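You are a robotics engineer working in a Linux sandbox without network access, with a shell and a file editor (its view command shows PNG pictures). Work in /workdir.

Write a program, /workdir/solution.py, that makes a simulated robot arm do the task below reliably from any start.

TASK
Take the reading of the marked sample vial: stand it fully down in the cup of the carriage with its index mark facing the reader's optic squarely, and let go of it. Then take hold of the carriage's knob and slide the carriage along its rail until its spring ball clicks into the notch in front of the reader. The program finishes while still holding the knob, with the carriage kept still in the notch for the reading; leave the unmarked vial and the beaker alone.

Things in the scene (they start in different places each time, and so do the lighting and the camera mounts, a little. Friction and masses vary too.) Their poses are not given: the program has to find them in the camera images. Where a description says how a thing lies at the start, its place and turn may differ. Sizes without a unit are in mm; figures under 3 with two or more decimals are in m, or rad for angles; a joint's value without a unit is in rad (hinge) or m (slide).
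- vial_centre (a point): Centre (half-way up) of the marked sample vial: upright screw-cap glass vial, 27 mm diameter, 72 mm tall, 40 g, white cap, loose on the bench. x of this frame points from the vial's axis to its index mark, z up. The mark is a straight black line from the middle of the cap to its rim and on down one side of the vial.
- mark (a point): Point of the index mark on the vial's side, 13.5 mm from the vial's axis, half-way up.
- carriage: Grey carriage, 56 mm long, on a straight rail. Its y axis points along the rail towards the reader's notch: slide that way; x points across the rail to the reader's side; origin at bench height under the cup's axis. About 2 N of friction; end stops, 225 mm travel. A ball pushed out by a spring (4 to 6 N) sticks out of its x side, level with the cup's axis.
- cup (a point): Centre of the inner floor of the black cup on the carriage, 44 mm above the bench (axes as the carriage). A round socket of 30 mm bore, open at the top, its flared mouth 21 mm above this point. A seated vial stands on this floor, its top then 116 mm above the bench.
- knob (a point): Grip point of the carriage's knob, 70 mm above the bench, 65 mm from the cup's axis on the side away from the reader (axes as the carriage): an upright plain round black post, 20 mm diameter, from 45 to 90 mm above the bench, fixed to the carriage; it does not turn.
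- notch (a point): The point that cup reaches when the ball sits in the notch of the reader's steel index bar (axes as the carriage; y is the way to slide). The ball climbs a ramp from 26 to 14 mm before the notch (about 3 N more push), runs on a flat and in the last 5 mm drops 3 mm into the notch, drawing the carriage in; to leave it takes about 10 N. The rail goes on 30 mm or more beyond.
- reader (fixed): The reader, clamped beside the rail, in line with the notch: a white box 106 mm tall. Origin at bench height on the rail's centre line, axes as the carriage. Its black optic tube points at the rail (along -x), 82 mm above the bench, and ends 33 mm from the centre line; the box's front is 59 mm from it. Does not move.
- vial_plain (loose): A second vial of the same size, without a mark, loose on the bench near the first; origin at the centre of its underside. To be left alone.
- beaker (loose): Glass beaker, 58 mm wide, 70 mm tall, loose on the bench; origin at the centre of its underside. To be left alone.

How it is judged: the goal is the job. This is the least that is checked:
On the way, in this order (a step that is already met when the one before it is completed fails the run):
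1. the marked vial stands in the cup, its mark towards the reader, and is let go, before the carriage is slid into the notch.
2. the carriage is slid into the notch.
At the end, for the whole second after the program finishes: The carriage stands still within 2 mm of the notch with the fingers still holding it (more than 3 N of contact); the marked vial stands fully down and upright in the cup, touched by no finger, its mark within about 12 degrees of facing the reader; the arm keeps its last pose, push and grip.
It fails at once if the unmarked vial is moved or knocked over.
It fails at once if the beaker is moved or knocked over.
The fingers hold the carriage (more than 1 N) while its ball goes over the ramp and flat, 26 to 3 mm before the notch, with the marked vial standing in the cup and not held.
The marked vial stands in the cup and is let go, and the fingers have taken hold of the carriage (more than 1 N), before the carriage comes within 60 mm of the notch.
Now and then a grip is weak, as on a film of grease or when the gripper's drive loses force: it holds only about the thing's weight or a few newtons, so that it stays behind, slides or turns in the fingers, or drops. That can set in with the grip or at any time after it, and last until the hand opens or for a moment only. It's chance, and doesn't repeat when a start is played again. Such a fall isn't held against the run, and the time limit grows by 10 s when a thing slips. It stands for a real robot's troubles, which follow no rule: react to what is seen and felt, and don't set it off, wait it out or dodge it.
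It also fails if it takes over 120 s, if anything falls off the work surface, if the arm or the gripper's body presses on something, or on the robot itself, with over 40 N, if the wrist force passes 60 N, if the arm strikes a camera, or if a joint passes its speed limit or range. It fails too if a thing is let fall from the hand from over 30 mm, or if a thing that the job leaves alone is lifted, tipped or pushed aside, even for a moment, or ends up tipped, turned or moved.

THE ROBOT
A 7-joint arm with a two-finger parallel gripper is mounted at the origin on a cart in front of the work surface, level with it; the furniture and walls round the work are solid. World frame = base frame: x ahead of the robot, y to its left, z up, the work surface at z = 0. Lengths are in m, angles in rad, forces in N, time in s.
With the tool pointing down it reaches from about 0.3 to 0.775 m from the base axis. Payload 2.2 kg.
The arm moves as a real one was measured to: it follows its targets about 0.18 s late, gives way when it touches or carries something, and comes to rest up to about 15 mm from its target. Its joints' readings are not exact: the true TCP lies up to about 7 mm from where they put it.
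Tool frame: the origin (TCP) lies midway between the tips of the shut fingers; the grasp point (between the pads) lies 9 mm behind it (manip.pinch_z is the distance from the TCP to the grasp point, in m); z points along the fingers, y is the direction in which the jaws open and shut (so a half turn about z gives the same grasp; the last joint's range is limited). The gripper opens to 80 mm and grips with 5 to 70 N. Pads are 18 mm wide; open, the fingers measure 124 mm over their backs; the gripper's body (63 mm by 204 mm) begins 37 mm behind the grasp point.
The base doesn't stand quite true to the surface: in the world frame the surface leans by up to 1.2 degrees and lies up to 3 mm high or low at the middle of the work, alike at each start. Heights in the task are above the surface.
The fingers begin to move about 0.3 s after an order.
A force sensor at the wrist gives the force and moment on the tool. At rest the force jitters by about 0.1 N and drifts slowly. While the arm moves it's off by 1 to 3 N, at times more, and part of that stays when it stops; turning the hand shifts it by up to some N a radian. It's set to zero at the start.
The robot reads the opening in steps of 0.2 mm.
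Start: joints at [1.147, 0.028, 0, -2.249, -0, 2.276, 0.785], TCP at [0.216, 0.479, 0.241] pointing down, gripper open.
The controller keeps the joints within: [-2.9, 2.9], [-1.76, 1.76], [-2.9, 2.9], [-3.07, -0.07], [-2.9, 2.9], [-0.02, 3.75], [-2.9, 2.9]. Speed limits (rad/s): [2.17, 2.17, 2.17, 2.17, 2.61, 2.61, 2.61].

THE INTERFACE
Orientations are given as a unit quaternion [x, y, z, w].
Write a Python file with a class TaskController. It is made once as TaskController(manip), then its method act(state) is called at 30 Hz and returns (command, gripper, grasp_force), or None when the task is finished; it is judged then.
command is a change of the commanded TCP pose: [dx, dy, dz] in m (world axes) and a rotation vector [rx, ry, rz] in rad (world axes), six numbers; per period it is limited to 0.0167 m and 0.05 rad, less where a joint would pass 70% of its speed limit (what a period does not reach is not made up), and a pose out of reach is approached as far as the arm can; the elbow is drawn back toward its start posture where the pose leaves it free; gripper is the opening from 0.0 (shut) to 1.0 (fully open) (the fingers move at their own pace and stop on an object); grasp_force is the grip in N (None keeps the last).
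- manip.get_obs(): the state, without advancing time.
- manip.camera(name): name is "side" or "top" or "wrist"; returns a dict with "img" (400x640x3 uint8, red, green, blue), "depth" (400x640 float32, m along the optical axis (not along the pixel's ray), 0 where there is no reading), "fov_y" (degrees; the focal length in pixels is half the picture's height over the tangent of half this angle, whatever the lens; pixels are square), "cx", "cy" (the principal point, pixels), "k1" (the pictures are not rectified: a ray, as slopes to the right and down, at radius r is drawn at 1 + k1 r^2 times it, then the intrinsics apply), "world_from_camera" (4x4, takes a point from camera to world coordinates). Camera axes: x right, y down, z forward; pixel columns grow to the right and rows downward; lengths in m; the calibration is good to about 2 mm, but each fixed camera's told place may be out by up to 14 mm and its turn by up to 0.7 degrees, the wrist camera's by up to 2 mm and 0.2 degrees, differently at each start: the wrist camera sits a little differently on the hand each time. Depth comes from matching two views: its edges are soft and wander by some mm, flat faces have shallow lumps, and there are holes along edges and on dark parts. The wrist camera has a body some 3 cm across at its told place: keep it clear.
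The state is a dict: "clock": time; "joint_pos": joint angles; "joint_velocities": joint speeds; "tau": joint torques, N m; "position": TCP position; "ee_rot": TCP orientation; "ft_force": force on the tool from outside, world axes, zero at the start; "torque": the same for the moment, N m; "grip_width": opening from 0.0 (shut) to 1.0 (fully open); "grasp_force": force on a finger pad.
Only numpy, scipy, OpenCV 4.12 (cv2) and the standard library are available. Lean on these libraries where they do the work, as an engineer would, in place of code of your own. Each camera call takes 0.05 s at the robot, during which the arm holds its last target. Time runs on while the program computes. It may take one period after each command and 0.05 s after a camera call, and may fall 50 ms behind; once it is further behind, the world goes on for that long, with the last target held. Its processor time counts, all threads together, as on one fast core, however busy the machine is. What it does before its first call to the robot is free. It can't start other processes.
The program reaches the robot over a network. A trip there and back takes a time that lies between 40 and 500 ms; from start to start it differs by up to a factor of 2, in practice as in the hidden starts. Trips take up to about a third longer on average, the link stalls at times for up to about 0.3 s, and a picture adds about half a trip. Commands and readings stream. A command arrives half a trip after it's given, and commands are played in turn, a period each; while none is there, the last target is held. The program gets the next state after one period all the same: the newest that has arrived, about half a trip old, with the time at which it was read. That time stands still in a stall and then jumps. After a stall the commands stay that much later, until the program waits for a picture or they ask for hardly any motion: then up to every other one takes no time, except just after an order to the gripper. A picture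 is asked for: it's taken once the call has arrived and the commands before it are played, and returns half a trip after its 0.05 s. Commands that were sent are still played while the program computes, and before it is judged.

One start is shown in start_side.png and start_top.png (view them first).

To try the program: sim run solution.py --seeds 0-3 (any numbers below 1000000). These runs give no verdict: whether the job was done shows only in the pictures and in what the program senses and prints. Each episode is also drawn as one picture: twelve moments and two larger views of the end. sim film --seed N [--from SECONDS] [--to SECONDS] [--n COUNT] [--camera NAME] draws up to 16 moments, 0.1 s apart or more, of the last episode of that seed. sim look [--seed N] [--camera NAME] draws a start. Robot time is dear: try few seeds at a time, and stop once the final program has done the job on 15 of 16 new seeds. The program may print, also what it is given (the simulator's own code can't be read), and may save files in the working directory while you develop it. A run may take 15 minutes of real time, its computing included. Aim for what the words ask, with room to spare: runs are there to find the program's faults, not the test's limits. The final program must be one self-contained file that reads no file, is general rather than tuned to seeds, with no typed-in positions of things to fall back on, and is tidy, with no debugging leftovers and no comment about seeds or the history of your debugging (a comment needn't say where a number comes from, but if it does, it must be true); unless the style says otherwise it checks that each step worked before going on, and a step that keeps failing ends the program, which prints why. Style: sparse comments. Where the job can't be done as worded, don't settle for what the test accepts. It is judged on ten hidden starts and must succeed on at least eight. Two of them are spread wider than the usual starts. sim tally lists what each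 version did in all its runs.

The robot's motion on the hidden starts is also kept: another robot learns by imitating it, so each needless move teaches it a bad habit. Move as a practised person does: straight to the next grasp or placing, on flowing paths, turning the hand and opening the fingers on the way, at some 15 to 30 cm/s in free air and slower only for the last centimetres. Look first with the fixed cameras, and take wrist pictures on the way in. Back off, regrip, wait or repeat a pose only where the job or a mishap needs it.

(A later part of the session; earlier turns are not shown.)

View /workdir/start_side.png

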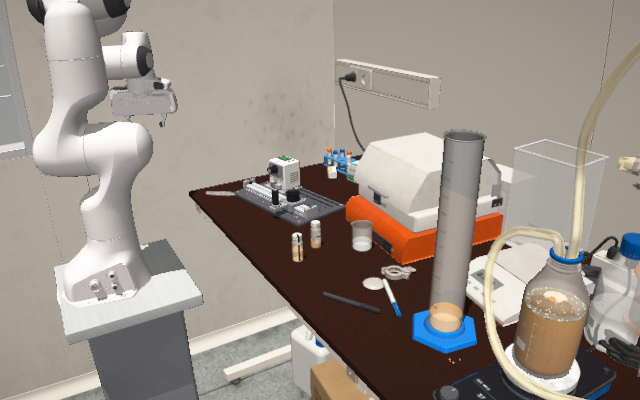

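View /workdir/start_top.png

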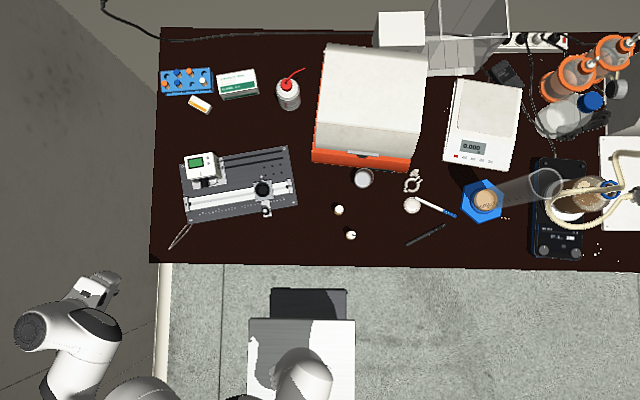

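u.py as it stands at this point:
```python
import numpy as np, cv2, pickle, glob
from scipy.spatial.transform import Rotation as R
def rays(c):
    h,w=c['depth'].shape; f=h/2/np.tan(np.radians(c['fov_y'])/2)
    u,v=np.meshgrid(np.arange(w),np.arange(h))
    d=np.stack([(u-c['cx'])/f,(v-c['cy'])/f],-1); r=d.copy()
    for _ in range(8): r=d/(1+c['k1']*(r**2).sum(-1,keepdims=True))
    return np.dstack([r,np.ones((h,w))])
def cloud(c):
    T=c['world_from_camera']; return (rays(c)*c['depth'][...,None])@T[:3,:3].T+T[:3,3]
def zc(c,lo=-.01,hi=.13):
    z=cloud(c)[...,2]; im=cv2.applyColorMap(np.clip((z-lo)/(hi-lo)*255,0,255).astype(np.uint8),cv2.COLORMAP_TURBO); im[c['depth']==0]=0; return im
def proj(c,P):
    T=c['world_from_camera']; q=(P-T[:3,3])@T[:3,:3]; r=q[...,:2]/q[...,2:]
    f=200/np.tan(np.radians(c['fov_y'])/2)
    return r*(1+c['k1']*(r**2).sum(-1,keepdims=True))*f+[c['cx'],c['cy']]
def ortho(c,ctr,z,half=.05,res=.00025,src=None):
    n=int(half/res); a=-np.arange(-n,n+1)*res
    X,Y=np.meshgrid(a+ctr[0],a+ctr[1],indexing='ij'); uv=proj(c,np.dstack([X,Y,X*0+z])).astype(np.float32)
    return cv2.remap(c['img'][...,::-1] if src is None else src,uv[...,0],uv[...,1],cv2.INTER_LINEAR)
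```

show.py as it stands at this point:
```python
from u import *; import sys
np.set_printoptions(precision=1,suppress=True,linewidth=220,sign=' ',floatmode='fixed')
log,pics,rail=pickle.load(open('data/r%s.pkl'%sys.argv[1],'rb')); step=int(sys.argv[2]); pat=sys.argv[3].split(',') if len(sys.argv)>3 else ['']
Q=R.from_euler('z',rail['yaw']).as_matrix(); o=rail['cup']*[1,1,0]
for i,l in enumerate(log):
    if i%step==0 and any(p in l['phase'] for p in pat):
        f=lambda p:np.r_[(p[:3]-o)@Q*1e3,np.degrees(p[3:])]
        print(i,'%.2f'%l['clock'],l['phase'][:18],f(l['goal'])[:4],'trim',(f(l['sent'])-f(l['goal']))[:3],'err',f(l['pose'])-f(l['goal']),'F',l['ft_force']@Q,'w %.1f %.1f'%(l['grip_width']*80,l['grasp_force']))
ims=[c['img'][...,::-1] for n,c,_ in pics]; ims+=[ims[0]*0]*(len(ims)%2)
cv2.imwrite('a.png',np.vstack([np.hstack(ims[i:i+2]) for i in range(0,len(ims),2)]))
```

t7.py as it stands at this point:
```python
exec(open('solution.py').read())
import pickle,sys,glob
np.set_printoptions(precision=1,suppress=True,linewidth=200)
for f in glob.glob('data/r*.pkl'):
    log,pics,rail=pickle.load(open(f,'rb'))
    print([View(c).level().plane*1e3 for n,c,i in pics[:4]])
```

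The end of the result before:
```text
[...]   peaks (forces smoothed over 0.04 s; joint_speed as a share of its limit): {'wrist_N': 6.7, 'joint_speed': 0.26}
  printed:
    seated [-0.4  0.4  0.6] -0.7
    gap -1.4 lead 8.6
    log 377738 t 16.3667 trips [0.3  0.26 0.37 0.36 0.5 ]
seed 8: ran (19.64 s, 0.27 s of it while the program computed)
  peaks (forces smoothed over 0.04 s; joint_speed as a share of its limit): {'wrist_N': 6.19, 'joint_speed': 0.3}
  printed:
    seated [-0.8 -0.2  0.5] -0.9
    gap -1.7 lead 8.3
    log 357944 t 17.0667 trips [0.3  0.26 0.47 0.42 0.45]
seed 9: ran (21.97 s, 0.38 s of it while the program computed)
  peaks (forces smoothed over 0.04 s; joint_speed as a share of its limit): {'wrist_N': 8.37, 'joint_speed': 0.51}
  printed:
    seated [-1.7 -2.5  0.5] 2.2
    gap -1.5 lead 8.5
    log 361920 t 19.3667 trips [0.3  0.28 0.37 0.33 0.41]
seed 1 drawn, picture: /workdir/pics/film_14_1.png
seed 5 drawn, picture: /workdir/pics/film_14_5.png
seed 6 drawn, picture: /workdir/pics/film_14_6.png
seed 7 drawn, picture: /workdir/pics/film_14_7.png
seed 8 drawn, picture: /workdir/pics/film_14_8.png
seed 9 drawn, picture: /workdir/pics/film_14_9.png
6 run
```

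```bash
cd /workdir; cat > t8.py <<'E'
exec(open('solution.py').read())
import pickle,sys
rows=[]
np.set_printoptions(precision=1,suppress=True,linewidth=200)
for k in sys.argv[1:]:
    log,pics,rail=pickle.load(open('data/r%s.pkl'%k,'rb')); r=Rail(**rail)
    v0=View(pics[0][1]).level(); r0=find_rail(v0); v1=View(pics[-1][1]); v1.plane=v0.plane
    o=r0.cup+r0.travel*r0.along; res=.0004
    def rect(a,z):
        b=np.arange(.05,-.05,-res); P=v1.lifted(o+a[:,None,None]*heading(r0.yaw)+b[:,None]*r0.along,z)
        return np.nan_to_num(v1.sample(v1.grey,P)).astype(np.uint8)
    im=cv2.cvtColor(np.vstack([rect(np.arange(.1,.045,-res),.106),rect(np.arange(.045,-.025,-res),.116)]),cv2.COLOR_GRAY2BGR); im[::4,125]=(0,0,255)
    rows.append(np.vstack([im,cv2.resize(pics[-2][1]['img'][:,70:570,::-1],(250,200),interpolation=cv2.INTER_AREA)]))
    # final mark angle from the last wrist picture, without depth
    w=View(pics[-2][1]); c=log[-1]['position']*[1,1,0]+.065*heading(r.yaw)+[0,0,r.cup[2]+.0515]
    S=disc(.014,.001); ring=heading(np.linspace(0,6.28,40)); g=lambda q:np.nan_to_num(w.sample(w.grey,c+S[:,None]+ring*q))
    c=c+S[np.argmax(np.clip(g(.011)-g(.013),-30,30).mean(1))]; m=read_mark(w,c)
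    L=[l for l in log if l['phase'].startswith('load_vial/insert')]; seat=L[-1]['goal'][2]+.0005; l=[l for l in L if l['pose'][2]<seat+.022][-1::-1][-1]
    g=[l for l in log if l['phase'].startswith('load_vial/carry')][-1::-1][-1]; kn=[l for l in log if l['phase'].startswith('slide/push')][0]
    e=lambda l:(l['pose']-l['goal'])[:3]*1e3
    # unmarked vial and beaker: picture difference outside the robot is checked by sim tally
    print(k,'final mark %.1f'%np.degrees(wrap(m.mark-r.yaw)),'grasp',e(g),'rim',e(l)[:2],'seat',e(L[-2]),'knob',e(kn),'end grip %.1f'%log[-1]['grasp_force'],'drift in last .15s %.2f'%(np.linalg.norm(log[-1]['position']-log[-5]['position'])*1e3))
rows+=[rows[0]*0]*(-len(rows)%6)
cv2.imwrite('b.png',np.vstack([np.hstack(rows[i:i+6]) for i in range(0,len(rows),6)]))
E
python t8.py 378432 359249 363506 377738 357944 361920; python show.py 359249 4 pick,carry,find_again | head -70
```

View /workdir/b.png

View /workdir/a.png

```text
378432 final mark -0.5 grasp [-0.9  3.3  1. ] rim [-1.3 -1.5] seat [0.8 0.2 1. ] knob [0.3 0.1 0.8] end grip 35.0 drift in last .15s 0.00
359249 final mark -0.4 grasp [-0.5 -0.1  0.5] rim [-2.9 -2.1] seat [ 0.4 -0.5  1.2] knob [0.9 0.5 1. ] end grip 34.9 drift in last .15s 0.01
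363506 final mark 0.4 grasp [-0.4 -1.2 -0.2] rim [-3.1 -1.6] seat [-0.2 -0.4  1. ] knob [-0.2 -0.2  1.1] end grip 35.1 drift in last .15s 0.33
377738 final mark -1.8 grasp [-0.5  0.8  0.8] rim [-3.4  0.1] seat [ 0.4 -0.3  1.1] knob [ 0.3 -1.8  0.9] end grip 35.0 drift in last .15s 0.07
357944 final mark -1.2 grasp [-0.7  1.6  1. ] rim [-2.9 -1.8] seat [ 0.4 -0.7  1.5] knob [ 0.7 -0.2  0.9] end grip 35.0 drift in last .15s 0.05
361920 final mark 2.6 grasp [-0.6  2.7  0.8] rim [-3.  -2.5] seat [ 0.5 -0.5  0.9] knob [0.9 2.7 0.4] end grip 35.0 drift in last .15s 0.02
92 4.40 load_vial/pick/mov [ -89.0 -321.9  122.0   88.7] trim [ 3.7 -3.3  0.0] err [-0.3  0.5  0.5 -0.0 -0.0 -0.0] F [-0.1 -0.8  0.5] w 48.0 0.0
96 4.48 load_vial/pick/mov [ -83.9 -325.2  119.2   88.7] trim [ 3.7 -3.4  0.0] err [-5.2  4.2  3.2  0.0  0.0  0.2] F [-0.5 -0.5  0.4] w 48.0 0.0
100 4.69 load_vial/pick/mov [ -78.5 -328.7  108.7   88.7] trim [ 3.7 -3.5  0.0] err [-10.6   7.5  13.8   0.0   0.1   0.4] F [-0.3 -0.6  0.7] w 48.0 0.0
104 4.81 load_vial/pick/mov [ -78.4 -328.8   90.7   88.7] trim [ 3.7 -3.6  0.0] err [-10.7   7.4  31.7   0.0   0.1   0.4] F [-0.4 -0.8  0.4] w 48.0 0.0
108 4.93 load_vial/pick/mov [ -78.4 -328.8   70.9   88.7] trim [ 3.8 -3.7  0.0] err [-10.7   7.5  51.6   0.0   0.1   0.4] F [-0.6 -0.9  0.5] w 48.0 0.0
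112 5.06 load_vial/pick/mov [ -78.4 -328.8   54.6   88.7] trim [ 3.8 -3.7  0.0] err [-9.7  7.3 67.9  0.1  0.1  0.3] F [-0.8  0.1  0.6] w 48.0 0.0
116 5.21 load_vial/pick/mov [ -78.4 -328.8   46.5   88.7] trim [ 3.8 -3.7  0.0] err [-4.8  4.3 74.2  0.1 -0.2 -0.2] F [-0.5 -1.2  1.5] w 48.0 0.0
120 5.35 load_vial/pick/mov [ -78.4 -328.8   45.1   88.7] trim [ 3.8 -3.7  0.0] err [-1.7  2.0 64.9 -0.0 -0.4 -0.6] F [-0.3 -0.5  0.4] w 48.0 0.0
124 5.47 load_vial/pick/sec [ -78.4 -328.8   45.1   88.7] trim [ 3.8 -3.7  0.0] err [-1.4  1.9 48.4 -0.0 -0.3 -0.5] F [-0.2 -1.1 -0.3] w 48.0 0.0
128 5.58 load_vial/pick/sec [ -78.4 -328.8   45.1   88.7] trim [ 3.8 -3.7  0.0] err [-1.9  2.1 31.8  0.0 -0.1 -0.3] F [ 0.3 -0.7 -0.6] w 48.0 0.0
132 5.76 load_vial/pick/sec [ -78.4 -328.8   45.1   88.7] trim [ 3.8 -3.7  0.0] err [-3.0  1.3  9.7  0.2  0.3  0.3] F [-0.8 -0.7 -0.7] w 48.0 0.0
136 5.84 load_vial/pick/sec [ -78.4 -328.8   45.1   88.7] trim [ 3.8 -3.7  0.0] err [-3.1  0.6  3.8  0.3  0.5  0.6] F [-0.7 -0.9  0.2] w 48.0 0.0
140 5.96 load_vial/pick/sec [ -78.4 -328.8   45.1   88.7] trim [ 3.8 -3.7  0.0] err [-2.3  0.1  0.7  0.2  0.4  0.6] F [-0.6 -0.5  0.0] w 41.9 0.0
144 6.14 load_vial/carry/ke [ -78.4 -328.8   45.1   88.7] trim [ 3.8 -3.7  0.0] err [-0.5 -0.1  0.5 -0.0  0.1  0.3] F [-0.7 -0.6  1.0] w 26.2 25.0
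148 6.24 load_vial/carry/ke [ -78.4 -328.8   49.2   88.7] trim [ 3.8 -3.7  0.0] err [ 0.3 -0.4 -3.6 -0.0  0.0  0.2] F [-1.1 -0.8  2.2] w 26.2 25.0
152 6.36 load_vial/carry/ke [ -78.4 -328.8   64.7   88.7] trim [ 3.8 -3.7  0.0] err [  0.9  -0.7 -19.3   0.2  -0.0   0.1] F [-0.5 -0.8  0.7] w 26.7 4.4
156 6.48 load_vial/carry/ke [ -78.3 -328.3   91.0   88.6] trim [ 3.8 -3.7  0.0] err [  0.6  -1.4 -46.1   0.7  -0.1   0.2] F [-0.3 -0.7  0.2] w 26.7 1.1
160 6.65 load_vial/carry/ke [ -76.8 -322.2  118.5   87.0] trim [ 3.8 -3.7  0.0] err [ -1.0  -8.0 -74.3   2.7  -0.1   0.2] F [-0.0 -0.9  0.2] w 26.7 1.1
164 6.80 load_vial/carry/ke [ -72.7 -305.3  136.7   82.6] trim [ 3.8 -3.7  0.0] err [ -5.3 -25.7 -92.8   7.5  -0.0   0.2] F [-0.6 -1.2 -0.1] w 26.7 1.1
168 6.96 load_vial/carry/ke [ -66.0 -277.9  142.9   75.6] trim [ 3.8 -3.7  0.0] err [ -9.5 -54.2 -94.4  14.8   0.5   0.1] F [-0.6 -0.7 -1.4] w 26.7 1.1
172 7.08 load_vial/carry/ke [ -58.2 -245.8  143.1   67.2] trim [ 3.8 -3.7  0.0] err [-13.7 -86.0 -81.9  23.3   0.7  -0.1] F [-1.3 -1.1 -1.2] w 26.7 1.1
176 7.19 load_vial/carry/ke [ -50.6 -214.4  143.1   59.1] trim [ 3.8 -3.7  0.0] err [ -17.7 -117.0  -59.9   30.9    0.6   -0.2] F [-1.2 -0.9  0.2] w 11.4 0.0
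180 7.34 load_vial/carry/ke [ -46.1 -196.2  143.1   54.4] trim [ 3.8 -3.7  0.0] err [ -17.4 -128.0  -27.0   32.8    0.3   -0.5] F [-1.2 -1.9  1.4] w 0.5 0.0
184 7.48 load_vial/find_aga [ -45.4 -193.2  143.2   53.6] trim [ 3.8 -3.7  0.0] err [ -12.7 -111.1   -5.6   28.0   -0.1   -0.8] F [ 0.6 -1.7  1.4] w 0.5 0.0
188 7.62 load_vial/find_aga [ -46.2 -198.3  148.9   53.6] trim [ 3.8 -3.7  0.0] err [ -5.5 -72.6  -5.1  20.5  -0.4  -0.8] F [-0.0 -1.8  0.2] w 0.5 0.0
192 7.74 load_vial/find_aga [ -49.4 -217.7  161.0   53.6] trim [ 3.8 -3.7  0.0] err [  1.4 -21.8 -17.5  13.8  -0.6  -0.6] F [ 0.6  0.3 -0.5] w 0.5 0.0
196 7.88 load_vial/find_aga [ -54.9 -250.7  165.0   53.6] trim [ 3.8 -3.7  0.0] err [  8.8  42.9 -21.5   7.1  -0.8  -0.4] F [ 1.4  0.7  0.3] w 0.5 0.0
200 8.02 load_vial/find_aga [ -60.9 -287.2  165.0   53.6] trim [ 3.8 -3.7  0.0] err [ 15.6  92.7 -21.0   3.7  -0.8  -0.4] F [ 0.9  1.6  0.1] w 0.5 0.0
204 8.10 load_vial/find_aga [ -65.7 -315.9  165.0   53.6] trim [ 3.7 -3.7  0.0] err [ 20.5 122.1 -20.7   2.7  -0.7  -0.3] F [ 0.3  0.6  0.0] w 0.5 0.0
208 8.24 load_vial/find_aga [ -67.9 -329.5  165.0   53.6] trim [ 3.7 -3.7  0.0] err [ 23.6 129.7 -18.6   1.9  -0.4   0.1] F [ 0.8  1.5 -0.9] w 2.7 0.0
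212 8.32 load_vial/find_aga [ -68.3 -331.4  165.0   53.6] trim [ 3.7 -3.7  0.0] err [ 24.3 121.6 -15.3   1.2  -0.1   0.2] F [ 1.3  1.9  0.1] w 9.7 0.0
216 9.21 load_vial/pick/mov [ -64.6 -335.0  165.0   53.3] trim [-0.1 -0.1  0.0] err [ 0.4  1.8 -4.6 -0.6  0.0  0.0] F [ 0.8  0.3  0.4] w 48.0 0.0
220 9.28 load_vial/pick/mov [ -65.0 -334.7  165.0   57.5] trim [-0.2 -0.4  0.0] err [ 1.0  1.7 -4.6 -4.8  0.0  0.0] F [ 0.8  0.2  0.4] w 48.0 0.0
224 9.50 load_vial/pick/mov [ -65.8 -334.1  165.0   65.6] trim [-0.3 -0.9  0.0] err [  1.8   1.2  -4.6 -12.9   0.1   0.0] F [ 0.8 -0.1  0.5] w 48.0 0.0
228 9.65 load_vial/pick/mov [ -66.8 -333.3  165.0   75.5] trim [-0.4 -1.3  0.0] err [  2.8   0.5  -4.6 -22.8   0.1   0.0] F [ 0.9 -0.1  0.7] w 48.0 0.0
232 9.74 load_vial/pick/mov [ -67.8 -332.6  165.0   85.1] trim [-0.5 -1.6  0.0] err [  3.8  -0.1  -4.6 -32.4   0.2   0.1] F [ 1.0 -0.2  0.5] w 48.0 0.0
236 9.90 load_vial/pick/mov [ -68.4 -332.0  163.4   91.8] trim [-0.6 -2.0  0.0] err [  4.8   0.5  -3.1 -37.7   0.2   0.1] F [ 0.5  0.3  0.2] w 48.0 0.0
240 10.03 load_vial/pick/mov [ -68.7 -331.8  154.8   94.4] trim [-0.9 -2.5  0.0] err [  5.1   0.7   5.5 -36.0   0.3   0.1] F [ 0.2 -0.4  0.5] w 48.0 0.0
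244 10.18 load_vial/pick/mov [ -68.7 -331.8  138.3   94.6] trim [-1.2 -2.8  0.0] err [  5.1   0.6  22.0 -28.3   0.3   0.1] F [-0.2 -0.4  0.7] w 48.0 0.0
248 10.31 load_vial/pick/mov [ -68.7 -331.8  118.3   94.6] trim [-1.4 -2.9  0.0] err [  5.1   0.4  41.9 -19.3   0.4   0.2] F [-0.2 -0.2  0.2] w 48.0 0.0
252 10.41 load_vial/pick/mov [ -68.7 -331.8   98.3   94.6] trim [-1.7 -2.8  0.0] err [  5.0   0.2  61.9 -12.6   0.4   0.2] F [-0.7 -0.3  0.0] w 48.0 0.0
256 10.57 load_vial/pick/mov [ -68.7 -331.8   78.3   94.6] trim [-2.3 -2.6  0.0] err [ 4.7 -0.5 81.9 -4.4  0.4  0.3] F [-0.3 -1.2 -0.1] w 48.0 0.0
260 10.72 load_vial/pick/mov [ -68.7 -331.8   60.0   94.6] trim [-2.7 -2.3  0.0] err [ 3.1 -1.1 96.7 -1.2  0.4  0.4] F [-0.2 -1.1  0.9] w 48.0 0.0
264 10.84 load_vial/pick/mov [ -68.7 -331.8   48.6   94.6] trim [-2.9 -2.0  0.0] err [ 1.6 -1.8 96.4 -0.0  0.6  0.5] F [-0.9 -0.9  0.4] w 48.0 0.0
268 10.98 load_vial/pick/mov [ -68.7 -331.8   45.2   94.6] trim [-2.6 -1.6  0.0] err [ 0.1 -2.0 78.7  0.6  0.8  0.7] F [-1.1 -0.6  1.0] w 48.0 0.0
272 11.12 load_vial/pick/sec [ -68.7 -331.8   45.2   94.6] trim [-2.4 -1.5  0.0] err [-0.7 -1.5 56.9  0.8  0.7  0.8] F [-0.1 -1.2  0.3] w 48.0 0.0
276 11.24 load_vial/pick/sec [ -68.7 -331.8   45.2   94.6] trim [-2.4 -1.5  0.0] err [-2.0 -0.9 36.9  0.9  0.6  0.8] F [-0.2 -0.8 -0.3] w 48.0 0.0
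280 11.38 load_vial/pick/sec [ -68.7 -331.8   45.2   94.6] trim [-2.4 -1.5  0.0] err [-4.3 -0.1 17.2  0.9  0.6  0.9] F [-0.8 -0.5 -0.4] w 48.0 0.0
284 11.51 load_vial/pick/sec [ -68.7 -331.8   45.2   94.6] trim [-2.4 -1.5  0.0] err [-6.3  0.5  5.5  0.9  0.4  0.9] F [-0.9 -1.0 -0.8] w 48.0 0.0
288 11.63 load_vial/pick/sec [ -68.7 -331.8   45.2   94.6] trim [-2.4 -1.5  0.0] err [-7.0  0.9  0.9  0.9  0.3  0.8] F [-0.6 -0.5 -0.0] w 46.3 0.0
292 11.77 load_vial/pick/sec [ -68.7 -331.8   45.2   94.6] trim [-2.4 -1.5  0.0] err [-6.7  0.9  0.7  0.9  0.3  0.7] F [-1.2 -1.0  0.3] w 34.9 0.0
296 11.91 load_vial/carry/ke [ -68.7 -331.8   45.5   94.6] trim [-2.4 -1.5  0.0] err [-6.6  0.9  0.4  0.8  0.2  0.6] F [-1.2 -1.4  0.3] w 26.2 25.0
300 12.05 load_vial/carry/ke [ -68.7 -331.8   52.0   94.6] trim [-2.4 -1.5  0.0] err [-6.5  0.9 -6.1  0.8  0.2  0.6] F [-1.2 -1.0  0.8] w 26.2 25.0
304 12.18 load_vial/carry/ke [ -68.7 -331.8   70.6   94.6] trim [-2.4 -1.5  0.0] err [ -6.5   0.9 -24.7   0.8   0.1   0.5] F [-1.0 -1.3  0.7] w 26.2 25.0
308 12.30 load_vial/carry/ke [ -68.5 -330.7   98.3   94.3] trim [-2.4 -1.5  0.0] err [ -6.6  -0.2 -52.4   1.0   0.1   0.5] F [-1.3 -1.1  0.7] w 26.2 25.0
312 12.40 load_vial/carry/ke [ -66.6 -322.1  124.3   92.1] trim [-2.4 -1.5  0.0] err [ -8.4  -8.8 -78.4   3.2   0.1   0.5] F [-1.0 -1.3  0.8] w 26.2 25.0
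316 12.58 load_vial/carry/ke [ -62.4 -302.2  139.3   86.9] trim [-2.4 -1.5  0.0] err [-12.4 -28.8 -93.3   8.3   0.1   0.4] F [-1.1 -1.2 -0.4] w 26.2 25.0
320 12.65 load_vial/carry/ke [ -56.2 -272.7  143.1   79.4] trim [-2.4 -1.5  0.0] err [-18.0 -58.4 -96.5  15.9   0.1   0.3] F [-0.9 -1.4 -0.9] w 26.2 25.0
324 12.85 load_vial/carry/ke [ -49.3 -240.1  143.1   71.0] trim [-2.4 -1.5  0.0] err [-20.9 -90.9 -80.9  24.3   0.0  -0.1] F [-0.4 -1.0 -1.8] w 26.2 25.0
328 12.97 load_vial/carry/ke [ -42.4 -207.5  143.1   62.6] trim [-2.4 -1.5  0.0] err [ -24.7 -122.6  -58.8   32.7   -0.2   -0.4] F [-1.2 -2.0 -1.5] w 26.2 25.0
332 13.11 load_vial/carry/ke [ -35.4 -174.9  143.1   54.2] trim [-2.4 -1.5  0.0] err [ -27.8 -149.6  -28.0   38.8   -0.4   -0.7] F [-0.8 -1.9 -0.8] w 26.2 25.0
336 13.22 load_vial/carry/ke [ -28.5 -142.3  143.1   45.8] trim [-2.4 -1.5  0.0] err [ -30.2 -166.8   -9.3   43.1   -0.5   -1.0] F [-1.5 -1.7 -0.3] w 26.2 25.0
340 13.37 load_vial/carry/ke [ -21.6 -109.7  143.1   37.4] trim [-2.4 -1.5  0.0] err [ -30.3 -167.3   -0.6   44.4   -0.7   -1.0] F [-0.7 -0.6  0.4] w 26.2 25.0
344 13.50 load_vial/carry/ke [-14.7 -77.1 143.1  29.0] trim [-2.4 -1.5  0.0] err [ -32.6 -164.3   -0.5   45.2   -0.9   -0.8] F [-0.1 -0.6 -0.4] w 26.2 25.0
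348 13.62 load_vial/carry/ke [ -7.9 -45.1 143.1  20.8] trim [-2.4 -1.5  0.0] err [ -37.3 -163.9   -0.3   45.8   -0.9   -0.6] F [-0.3  0.3 -1.4] w 26.2 25.0
352 13.78 load_vial/carry/ke [ -2.5 -19.3 143.1  14.2] trim [-2.4 -1.5  0.0] err [ -38.7 -151.4    1.3   42.5   -1.0   -0.6] F [ 0.3 -0.7  0.3] w 26.2 25.0
356 13.92 load_vial/carry/ke [  0.6  -4.7 143.1  10.4] trim [-2.4 -1.5  0.0] err [ -36.4 -134.7    2.7   37.9   -1.2   -0.5] F [ 0.8 -0.2 -0.1] w 26.2 25.0
360 14.05 load_vial/carry/ke [  1.6  -0.2 143.1   9.3] trim [-2.4 -1.5  0.0] err [ -31.2 -107.5    3.4   30.7   -1.2   -0.3] F [ 1.3 -0.6 -1.2] w 26.2 25.0
```

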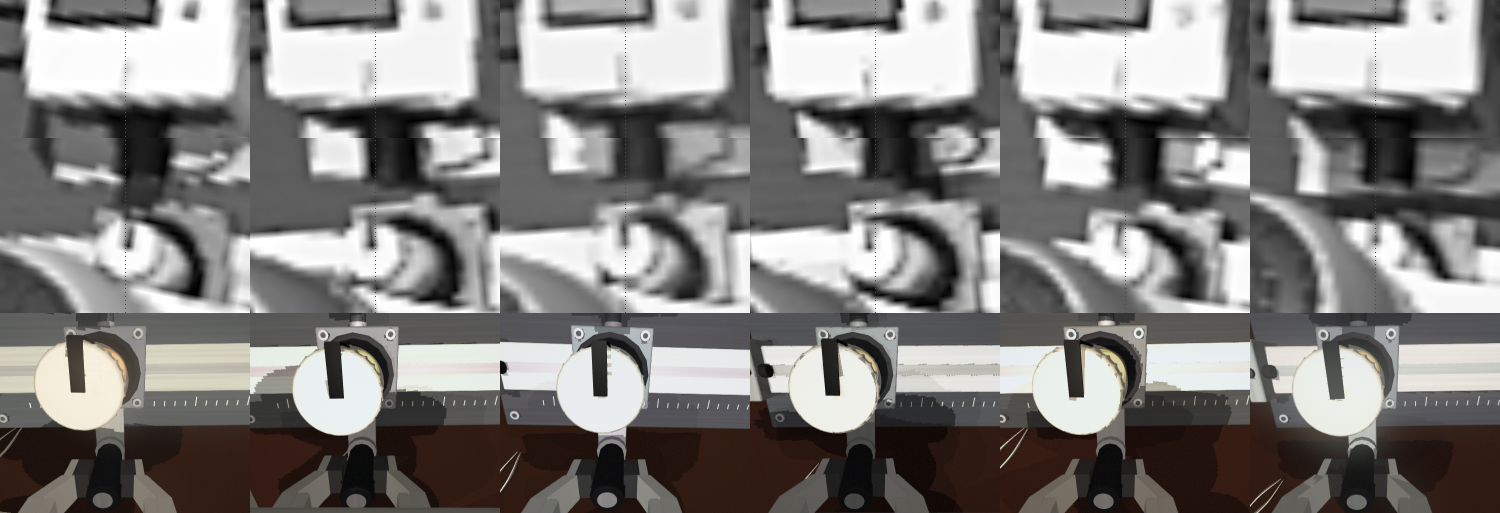

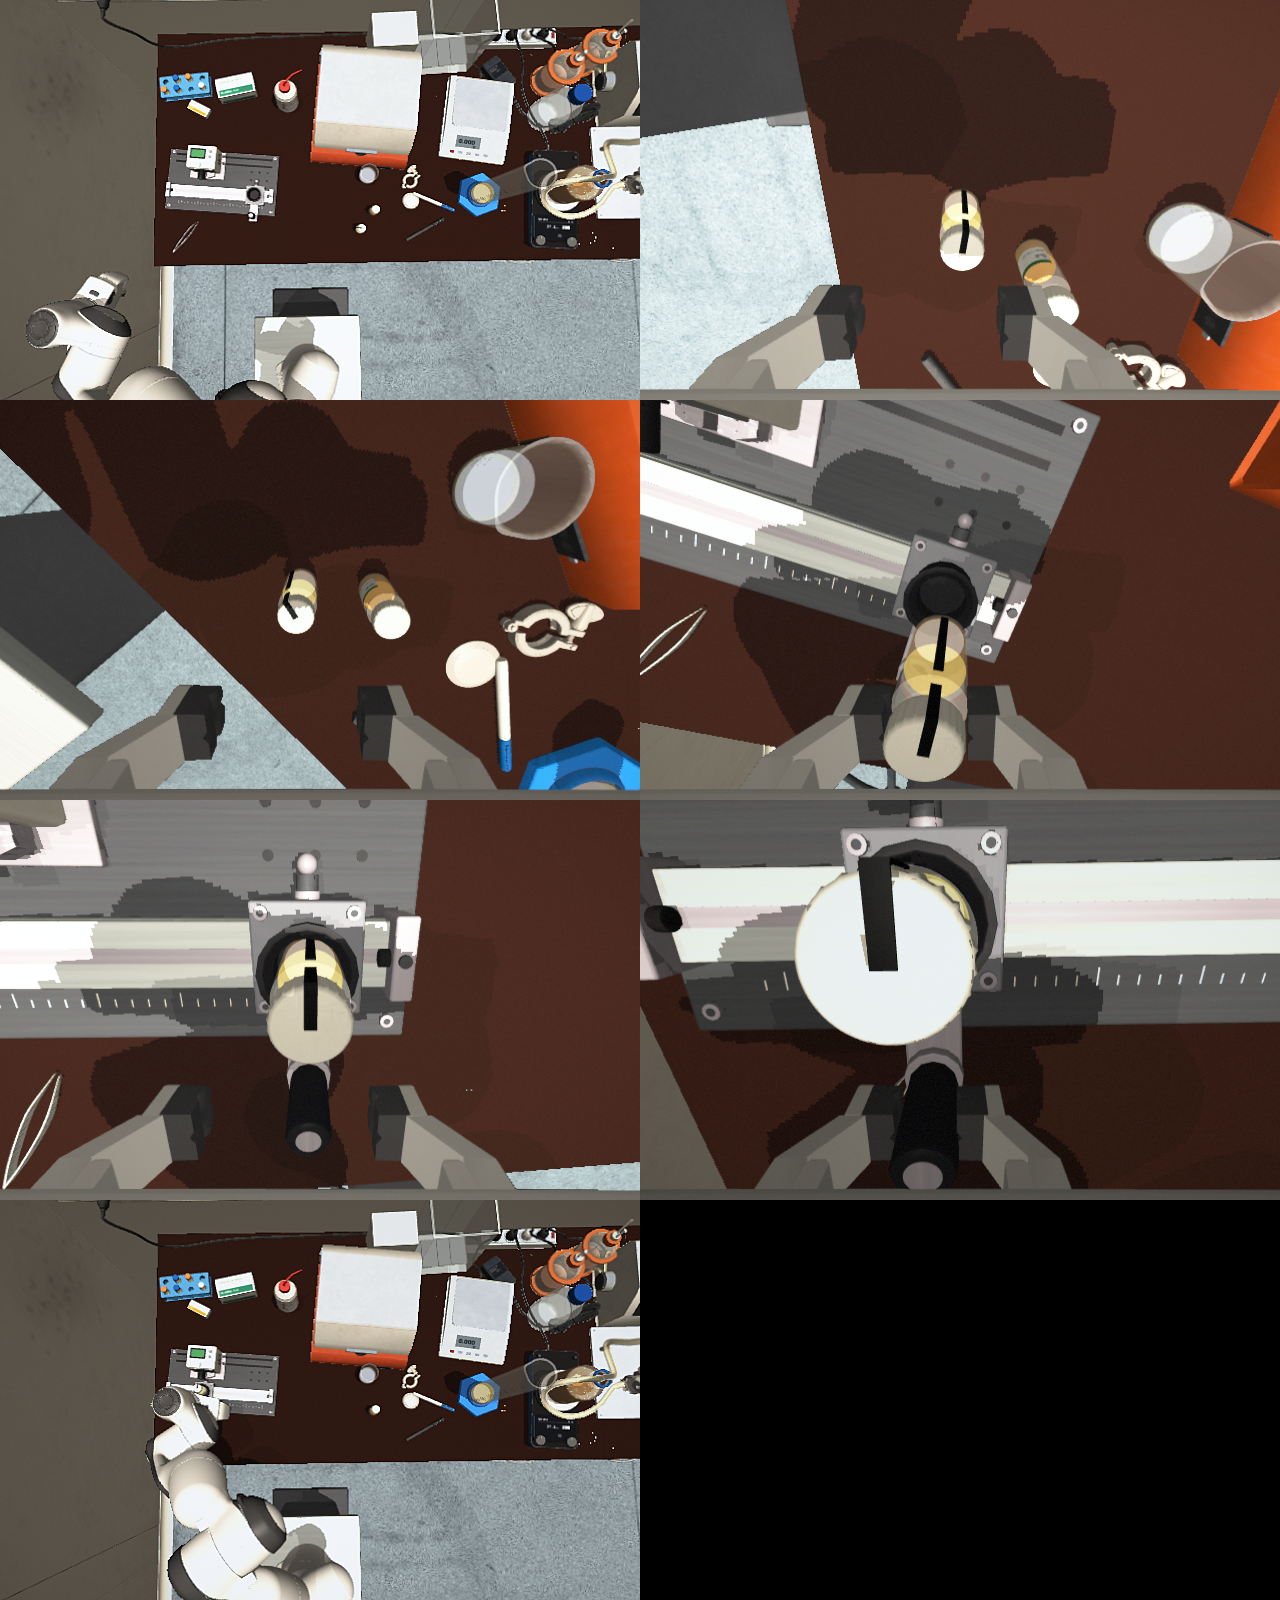

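```bash
cd /workdir; cat > t9.py <<'E'
exec(open('solution.py').read())
import pickle,sys,glob
np.set_printoptions(precision=1,suppress=True,linewidth=200,sign=' ',floatmode='fixed')
def e(l):
    a=np.arctan2(l['pose'][1],l['pose'][0]); d=(l['sent']-l['pose'])[:3]*1e3; return np.array([d@heading(a),d@heading(a+np.pi/2)])
for f in sorted(glob.glob('data/r*.pkl')):
    log,pics,rail=pickle.load(open(f,'rb'))
    def first(p): return [i for i in range(1,len(log)) if p in log[i]['phase'] and p not in log[i-1]['phase']]
    try:
        out=[]
        i=first('pick')[-1]; j=first('carry')[-1]; out+=['pick',e(log[i]),e(log[j]),(log[j]['goal']-log[i]['goal'])[:2]*1e3]
        L=[l for l in log if 'insert' in l['phase']]; seat=L[-1]['pose'][2]; l=[l for l in L if l['pose'][2]<seat+.022][0]; out+=['ins',e(L[0]),e(l),e(L[-1]),(L[-1]['goal']-L[0]['goal'])[:2]*1e3]
        print(f[6:12],*out)
    except Exception as x: print(f,x)
E
python t9.py
```

```text
357944 pick [ 4.5  2.2] [ 6.0 -1.2] [ 10.9   1.1] ins [ 4.5 -2.5] [ 9.8 -1.0] [ 6.3 -1.4] [-1.0  3.1]
359249 pick [ 0.1 -1.3] [ 4.7 -1.1] [-3.8  3.6] ins [ 4.9 -2.3] [ 9.4  0.6] [ 6.1  0.0] [ 4.8  0.0]
361920 pick [ 4.8 -0.8] [ 6.2 -2.6] [ -4.0 -13.3] ins [ 5.6 -2.6] [10.1 -0.3] [ 6.5 -1.6] [-0.8  1.9]
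363506 pick [ 4.2 -1.2] [ 3.2 -0.5] [-44.9  80.8] ins [ 5.1  1.6] [ 9.5  2.5] [ 6.6  1.7] [  6.0  10.1]
371797 pick [ 4.4  1.7] [ 6.0 -1.2] [-2.3 -7.0] ins [ 1.2 -1.4] [-2.2  0.1] [-2.0  0.2] [-7.9  2.8]
377738 pick [ 5.0  1.2] [ 5.4 -1.1] [ 7.2  0.1] ins [ 4.5 -1.9] [10.0 -3.9] [ 6.5 -2.8] [-0.3 -3.0]
378432 pick [ 5.1  1.5] [ 6.4 -1.1] [ 20.6 -19.6] ins [ 4.6 -1.7] [ 6.7  0.3] [ 4.3 -0.8] [-2.2 -4.9]
382248 pick [ 5.7 -1.2] [ 5.5 -1.8] [ 20.4 -10.1] ins [ 4.7  2.1] [ 9.9  0.3] [ 5.8  0.7] [-1.7  5.6]
386102 pick [ 4.0 -1.5] [ 5.7 -1.8] [ 6.2  1.2] ins [ 4.4 -1.4] [ 8.9  0.8] [ 6.5  0.7] [  5.4  11.9]
388573 pick [ 5.2  2.4] [ 5.7 -2.1] [-1.8 -5.9] ins [ 5.0 -1.3] [ 10.5   1.8] [ 6.6  1.0] [-2.9  2.9]
```

```bash
cd /workdir; cat > t10.py <<'E'
exec(open('solution.py').read())
import pickle,sys,glob
np.set_printoptions(precision=3,suppress=True,linewidth=200)
rows=[]
for f in sorted(glob.glob('data/r*.pkl')):
    log,pics,rail=pickle.load(open(f,'rb'))
    v=View(pics[0][1]).level(); r=find_rail(v); vs=find_vials_far(v,r); w=View(pics[1][1]); m=find_marked(w,np.r_[vs[0].top[:2],.072],.15)
    print(f[6:12],'yaw %.2f'%r.yaw,[(round(flat_distance(x.top,m.top)*1e3),round(float(x.contrast),2),round(np.degrees(wrap(x.mark-m.mark)))) for x in vs], 'apart',round(flat_distance(vs[0].top,vs[-1].top)*1e3))
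    a=np.linspace(.025,-.025,130); vs=sorted(vs,key=lambda x:flat_distance(x.top,m.top))[:2]; col=[]
    for x in vs:
        P=x.top+a[:,None,None]*heading(m.mark)+a[:,None]*heading(m.mark+np.pi/2); im=cv2.cvtColor(v.sample(v.grey,P).astype(np.uint8),cv2.COLOR_GRAY2BGR); cv2.circle(im,(65,65),31,(0,255,0)); col.append(im)
    rows.append(np.vstack(col))
rows+=[rows[0]*0]*(-len(rows)%10)
cv2.imwrite('b.png',np.vstack([np.hstack(rows[i:i+10]) for i in range(0,len(rows),10)]))
E
python t10.py
```

View /workdir/b.png

```text
357944 yaw 0.11 [(6, 0.46, 8), (134, 0.0, -165)] apart 131
359249 yaw -0.10 [(8, 0.46, -23), (62, 0.01, 28)] apart 70
361920 yaw 0.11 [(14, 0.35, -26)] apart 0
363506 yaw -0.04 [(95, 0.01, -65)] apart 0
371797 yaw -0.17 [(11, 0.33, -7), (64, 0.01, -36)] apart 57
377738 yaw -0.10 [(4, 0.48, 2), (235, 0.0, 84)] apart 237
378432 yaw 0.18 [(26, 0.55, 24), (111, 0.0, -111)] apart 126
382248 yaw -0.17 [(18, 0.56, -1), (129, 0.0, -16)] apart 138
386102 yaw 0.03 [(6, 0.56, -15), (76, 0.01, 83)] apart 79
388573 yaw -0.20 [(6, 0.44, 25), (66, 0.0, 48)] apart 61
Traceback (most recent call last):
  File "/workdir/t10.py", line 14, in <module>
    cv2.imwrite('b.png',np.vstack([np.hstack(rows[i:i+10]) for i in range(0,len(rows),10)]))
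                                   ~~~~~~~~~^^^^^^^^^^^^^^
ValueError: all the input array dimensions except for the concatenation axis must match exactly, but along dimension 0, the array at index 0 has size 260 and the array at index 2 has size 130
```

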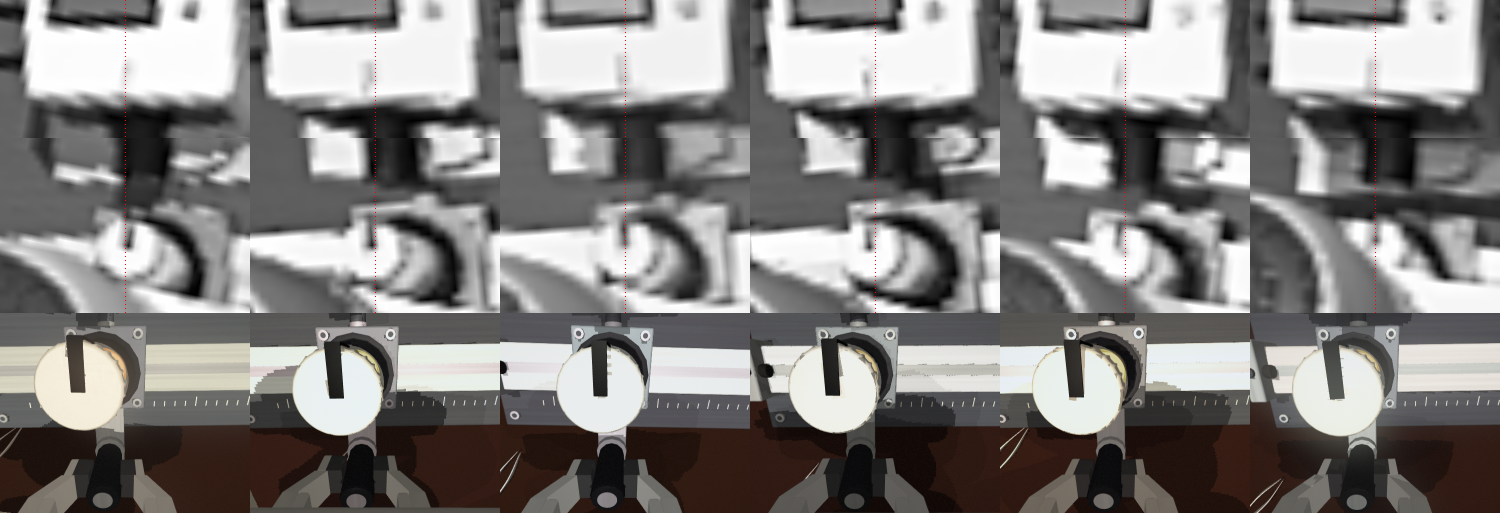

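```bash
cd /workdir; cat > t11.py <<'E'
exec(open('solution.py').read())
import pickle,sys,glob
from u import zc
np.set_printoptions(precision=3,suppress=True,linewidth=200)
rows=[]
for f in sorted(glob.glob('data/r*.pkl')):
    log,pics,rail=pickle.load(open(f,'rb'))
    view=View(pics[0][1]).level(); reach = np.hypot(view.points[..., 0], view.points[..., 1]); print(f)
    for blob in view.blobs((view.height > 0.05) & (reach > 0.28) & (reach < 0.8), 8):
        pts,h=view.points[blob],view.height[blob]
        if len(h)<300 and pts[0,0]>.3 and abs(pts[0,1])<.35: print('   ',len(h),pts.mean(0)[:2],'r %.1f h %.1f g %d'%(np.percentile(flat_distance(pts,pts.mean(0)),90)*1e3,np.percentile(h,80)*1e3,np.median(view.grey[blob])))
    if f[6:12] in('361920','363506'):
        s=(slice(160,250),slice(310,430)); rows.append(cv2.resize(np.hstack([view.img[s][...,::-1],zc(pics[0][1])[s]]),None,fx=5,fy=5,interpolation=0))
cv2.imwrite('b.png',np.vstack(rows))
E
python t11.py
```

View /workdir/b.png

```text
data/r357944.pkl
    176 [0.79  0.036] r 21.1 h 113.8 g 105
    111 [0.537 0.084] r 21.9 h 56.8 g 50
    41 [ 0.483 -0.163] r 10.0 h 68.7 g 254
    40 [0.47  0.073] r 10.0 h 81.4 g 139
    46 [ 0.411 -0.275] r 11.6 h 66.6 g 252
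data/r359249.pkl
    150 [0.791 0.041] r 19.6 h 112.9 g 99
    8 [ 0.788 -0.044] r 10.4 h 115.3 g 132
    104 [0.523 0.15 ] r 22.4 h 56.0 g 36
    47 [ 0.466 -0.212] r 12.7 h 70.3 g 254
    45 [0.457 0.156] r 10.8 h 80.6 g 140
    34 [ 0.411 -0.172] r 9.2 h 68.1 g 255
data/r361920.pkl
    89 [0.621 0.062] r 24.0 h 55.3 g 37
    55 [0.555 0.053] r 11.1 h 82.1 g 134
    37 [ 0.549 -0.229] r 10.3 h 67.4 g 253
    31 [ 0.449 -0.128] r 8.8 h 68.3 g 252
data/r363506.pkl
    194 [0.792 0.041] r 22.8 h 114.9 g 102
    103 [0.527 0.067] r 21.6 h 56.2 g 41
    48 [ 0.483 -0.244] r 11.2 h 73.7 g 247
    42 [0.463 0.069] r 10.7 h 79.4 g 145
    31 [ 0.434 -0.155] r 8.5 h 68.4 g 247
data/r371797.pkl
    77 [0.522 0.067] r 22.3 h 56.4 g 17
    9 [0.514 0.046] r 7.7 h 53.3 g 32
    52 [ 0.496 -0.169] r 12.3 h 67.0 g 244
    37 [ 0.474 -0.115] r 10.6 h 69.3 g 254
    42 [0.454 0.067] r 11.7 h 83.7 g 145
data/r377738.pkl
    150 [0.794 0.047] r 20.5 h 112.8 g 94
    119 [0.531 0.108] r 21.6 h 55.8 g 44
    42 [0.469 0.114] r 10.8 h 84.1 g 113
    46 [ 0.449 -0.045] r 10.9 h 67.0 g 255
    44 [ 0.419 -0.277] r 10.2 h 64.1 g 254
data/r378432.pkl
    282 [0.787 0.063] r 25.2 h 125.1 g 128
    66 [0.543 0.121] r 21.7 h 56.3 g 17
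    10 [0.532 0.13 ] r 10.0 h 53.4 g 36
    48 [0.477 0.107] r 13.2 h 81.9 g 169
    40 [ 0.47  -0.096] r 10.5 h 68.7 g 252
    47 [ 0.447 -0.217] r 12.0 h 71.8 g 250
data/r382248.pkl
    297 [0.787 0.047] r 26.0 h 124.5 g 146
    72 [0.532 0.096] r 19.9 h 54.1 g 31
    38 [0.464 0.103] r 9.8 h 81.1 g 123
    48 [ 0.449 -0.243] r 11.9 h 68.3 g 251
    43 [ 0.445 -0.111] r 10.7 h 69.7 g 255
data/r386102.pkl
    145 [0.794 0.036] r 19.9 h 109.0 g 127
    73 [0.539 0.169] r 20.0 h 55.4 g 43
    44 [ 0.48  -0.262] r 10.4 h 70.5 g 253
    41 [0.478 0.167] r 10.9 h 81.4 g 75
    46 [ 0.455 -0.185] r 10.9 h 67.4 g 253
data/r388573.pkl
    20 [0.798 0.042] r 6.9 h 101.7 g 126
    92 [0.531 0.06 ] r 24.0 h 58.6 g 44
    9 [0.519 0.081] r 5.8 h 53.4 g 14
    39 [ 0.476 -0.1  ] r 10.0 h 72.4 g 252
    33 [0.47  0.079] r 9.9 h 83.3 g 198
    39 [ 0.426 -0.145] r 9.6 h 71.0 g 254
```

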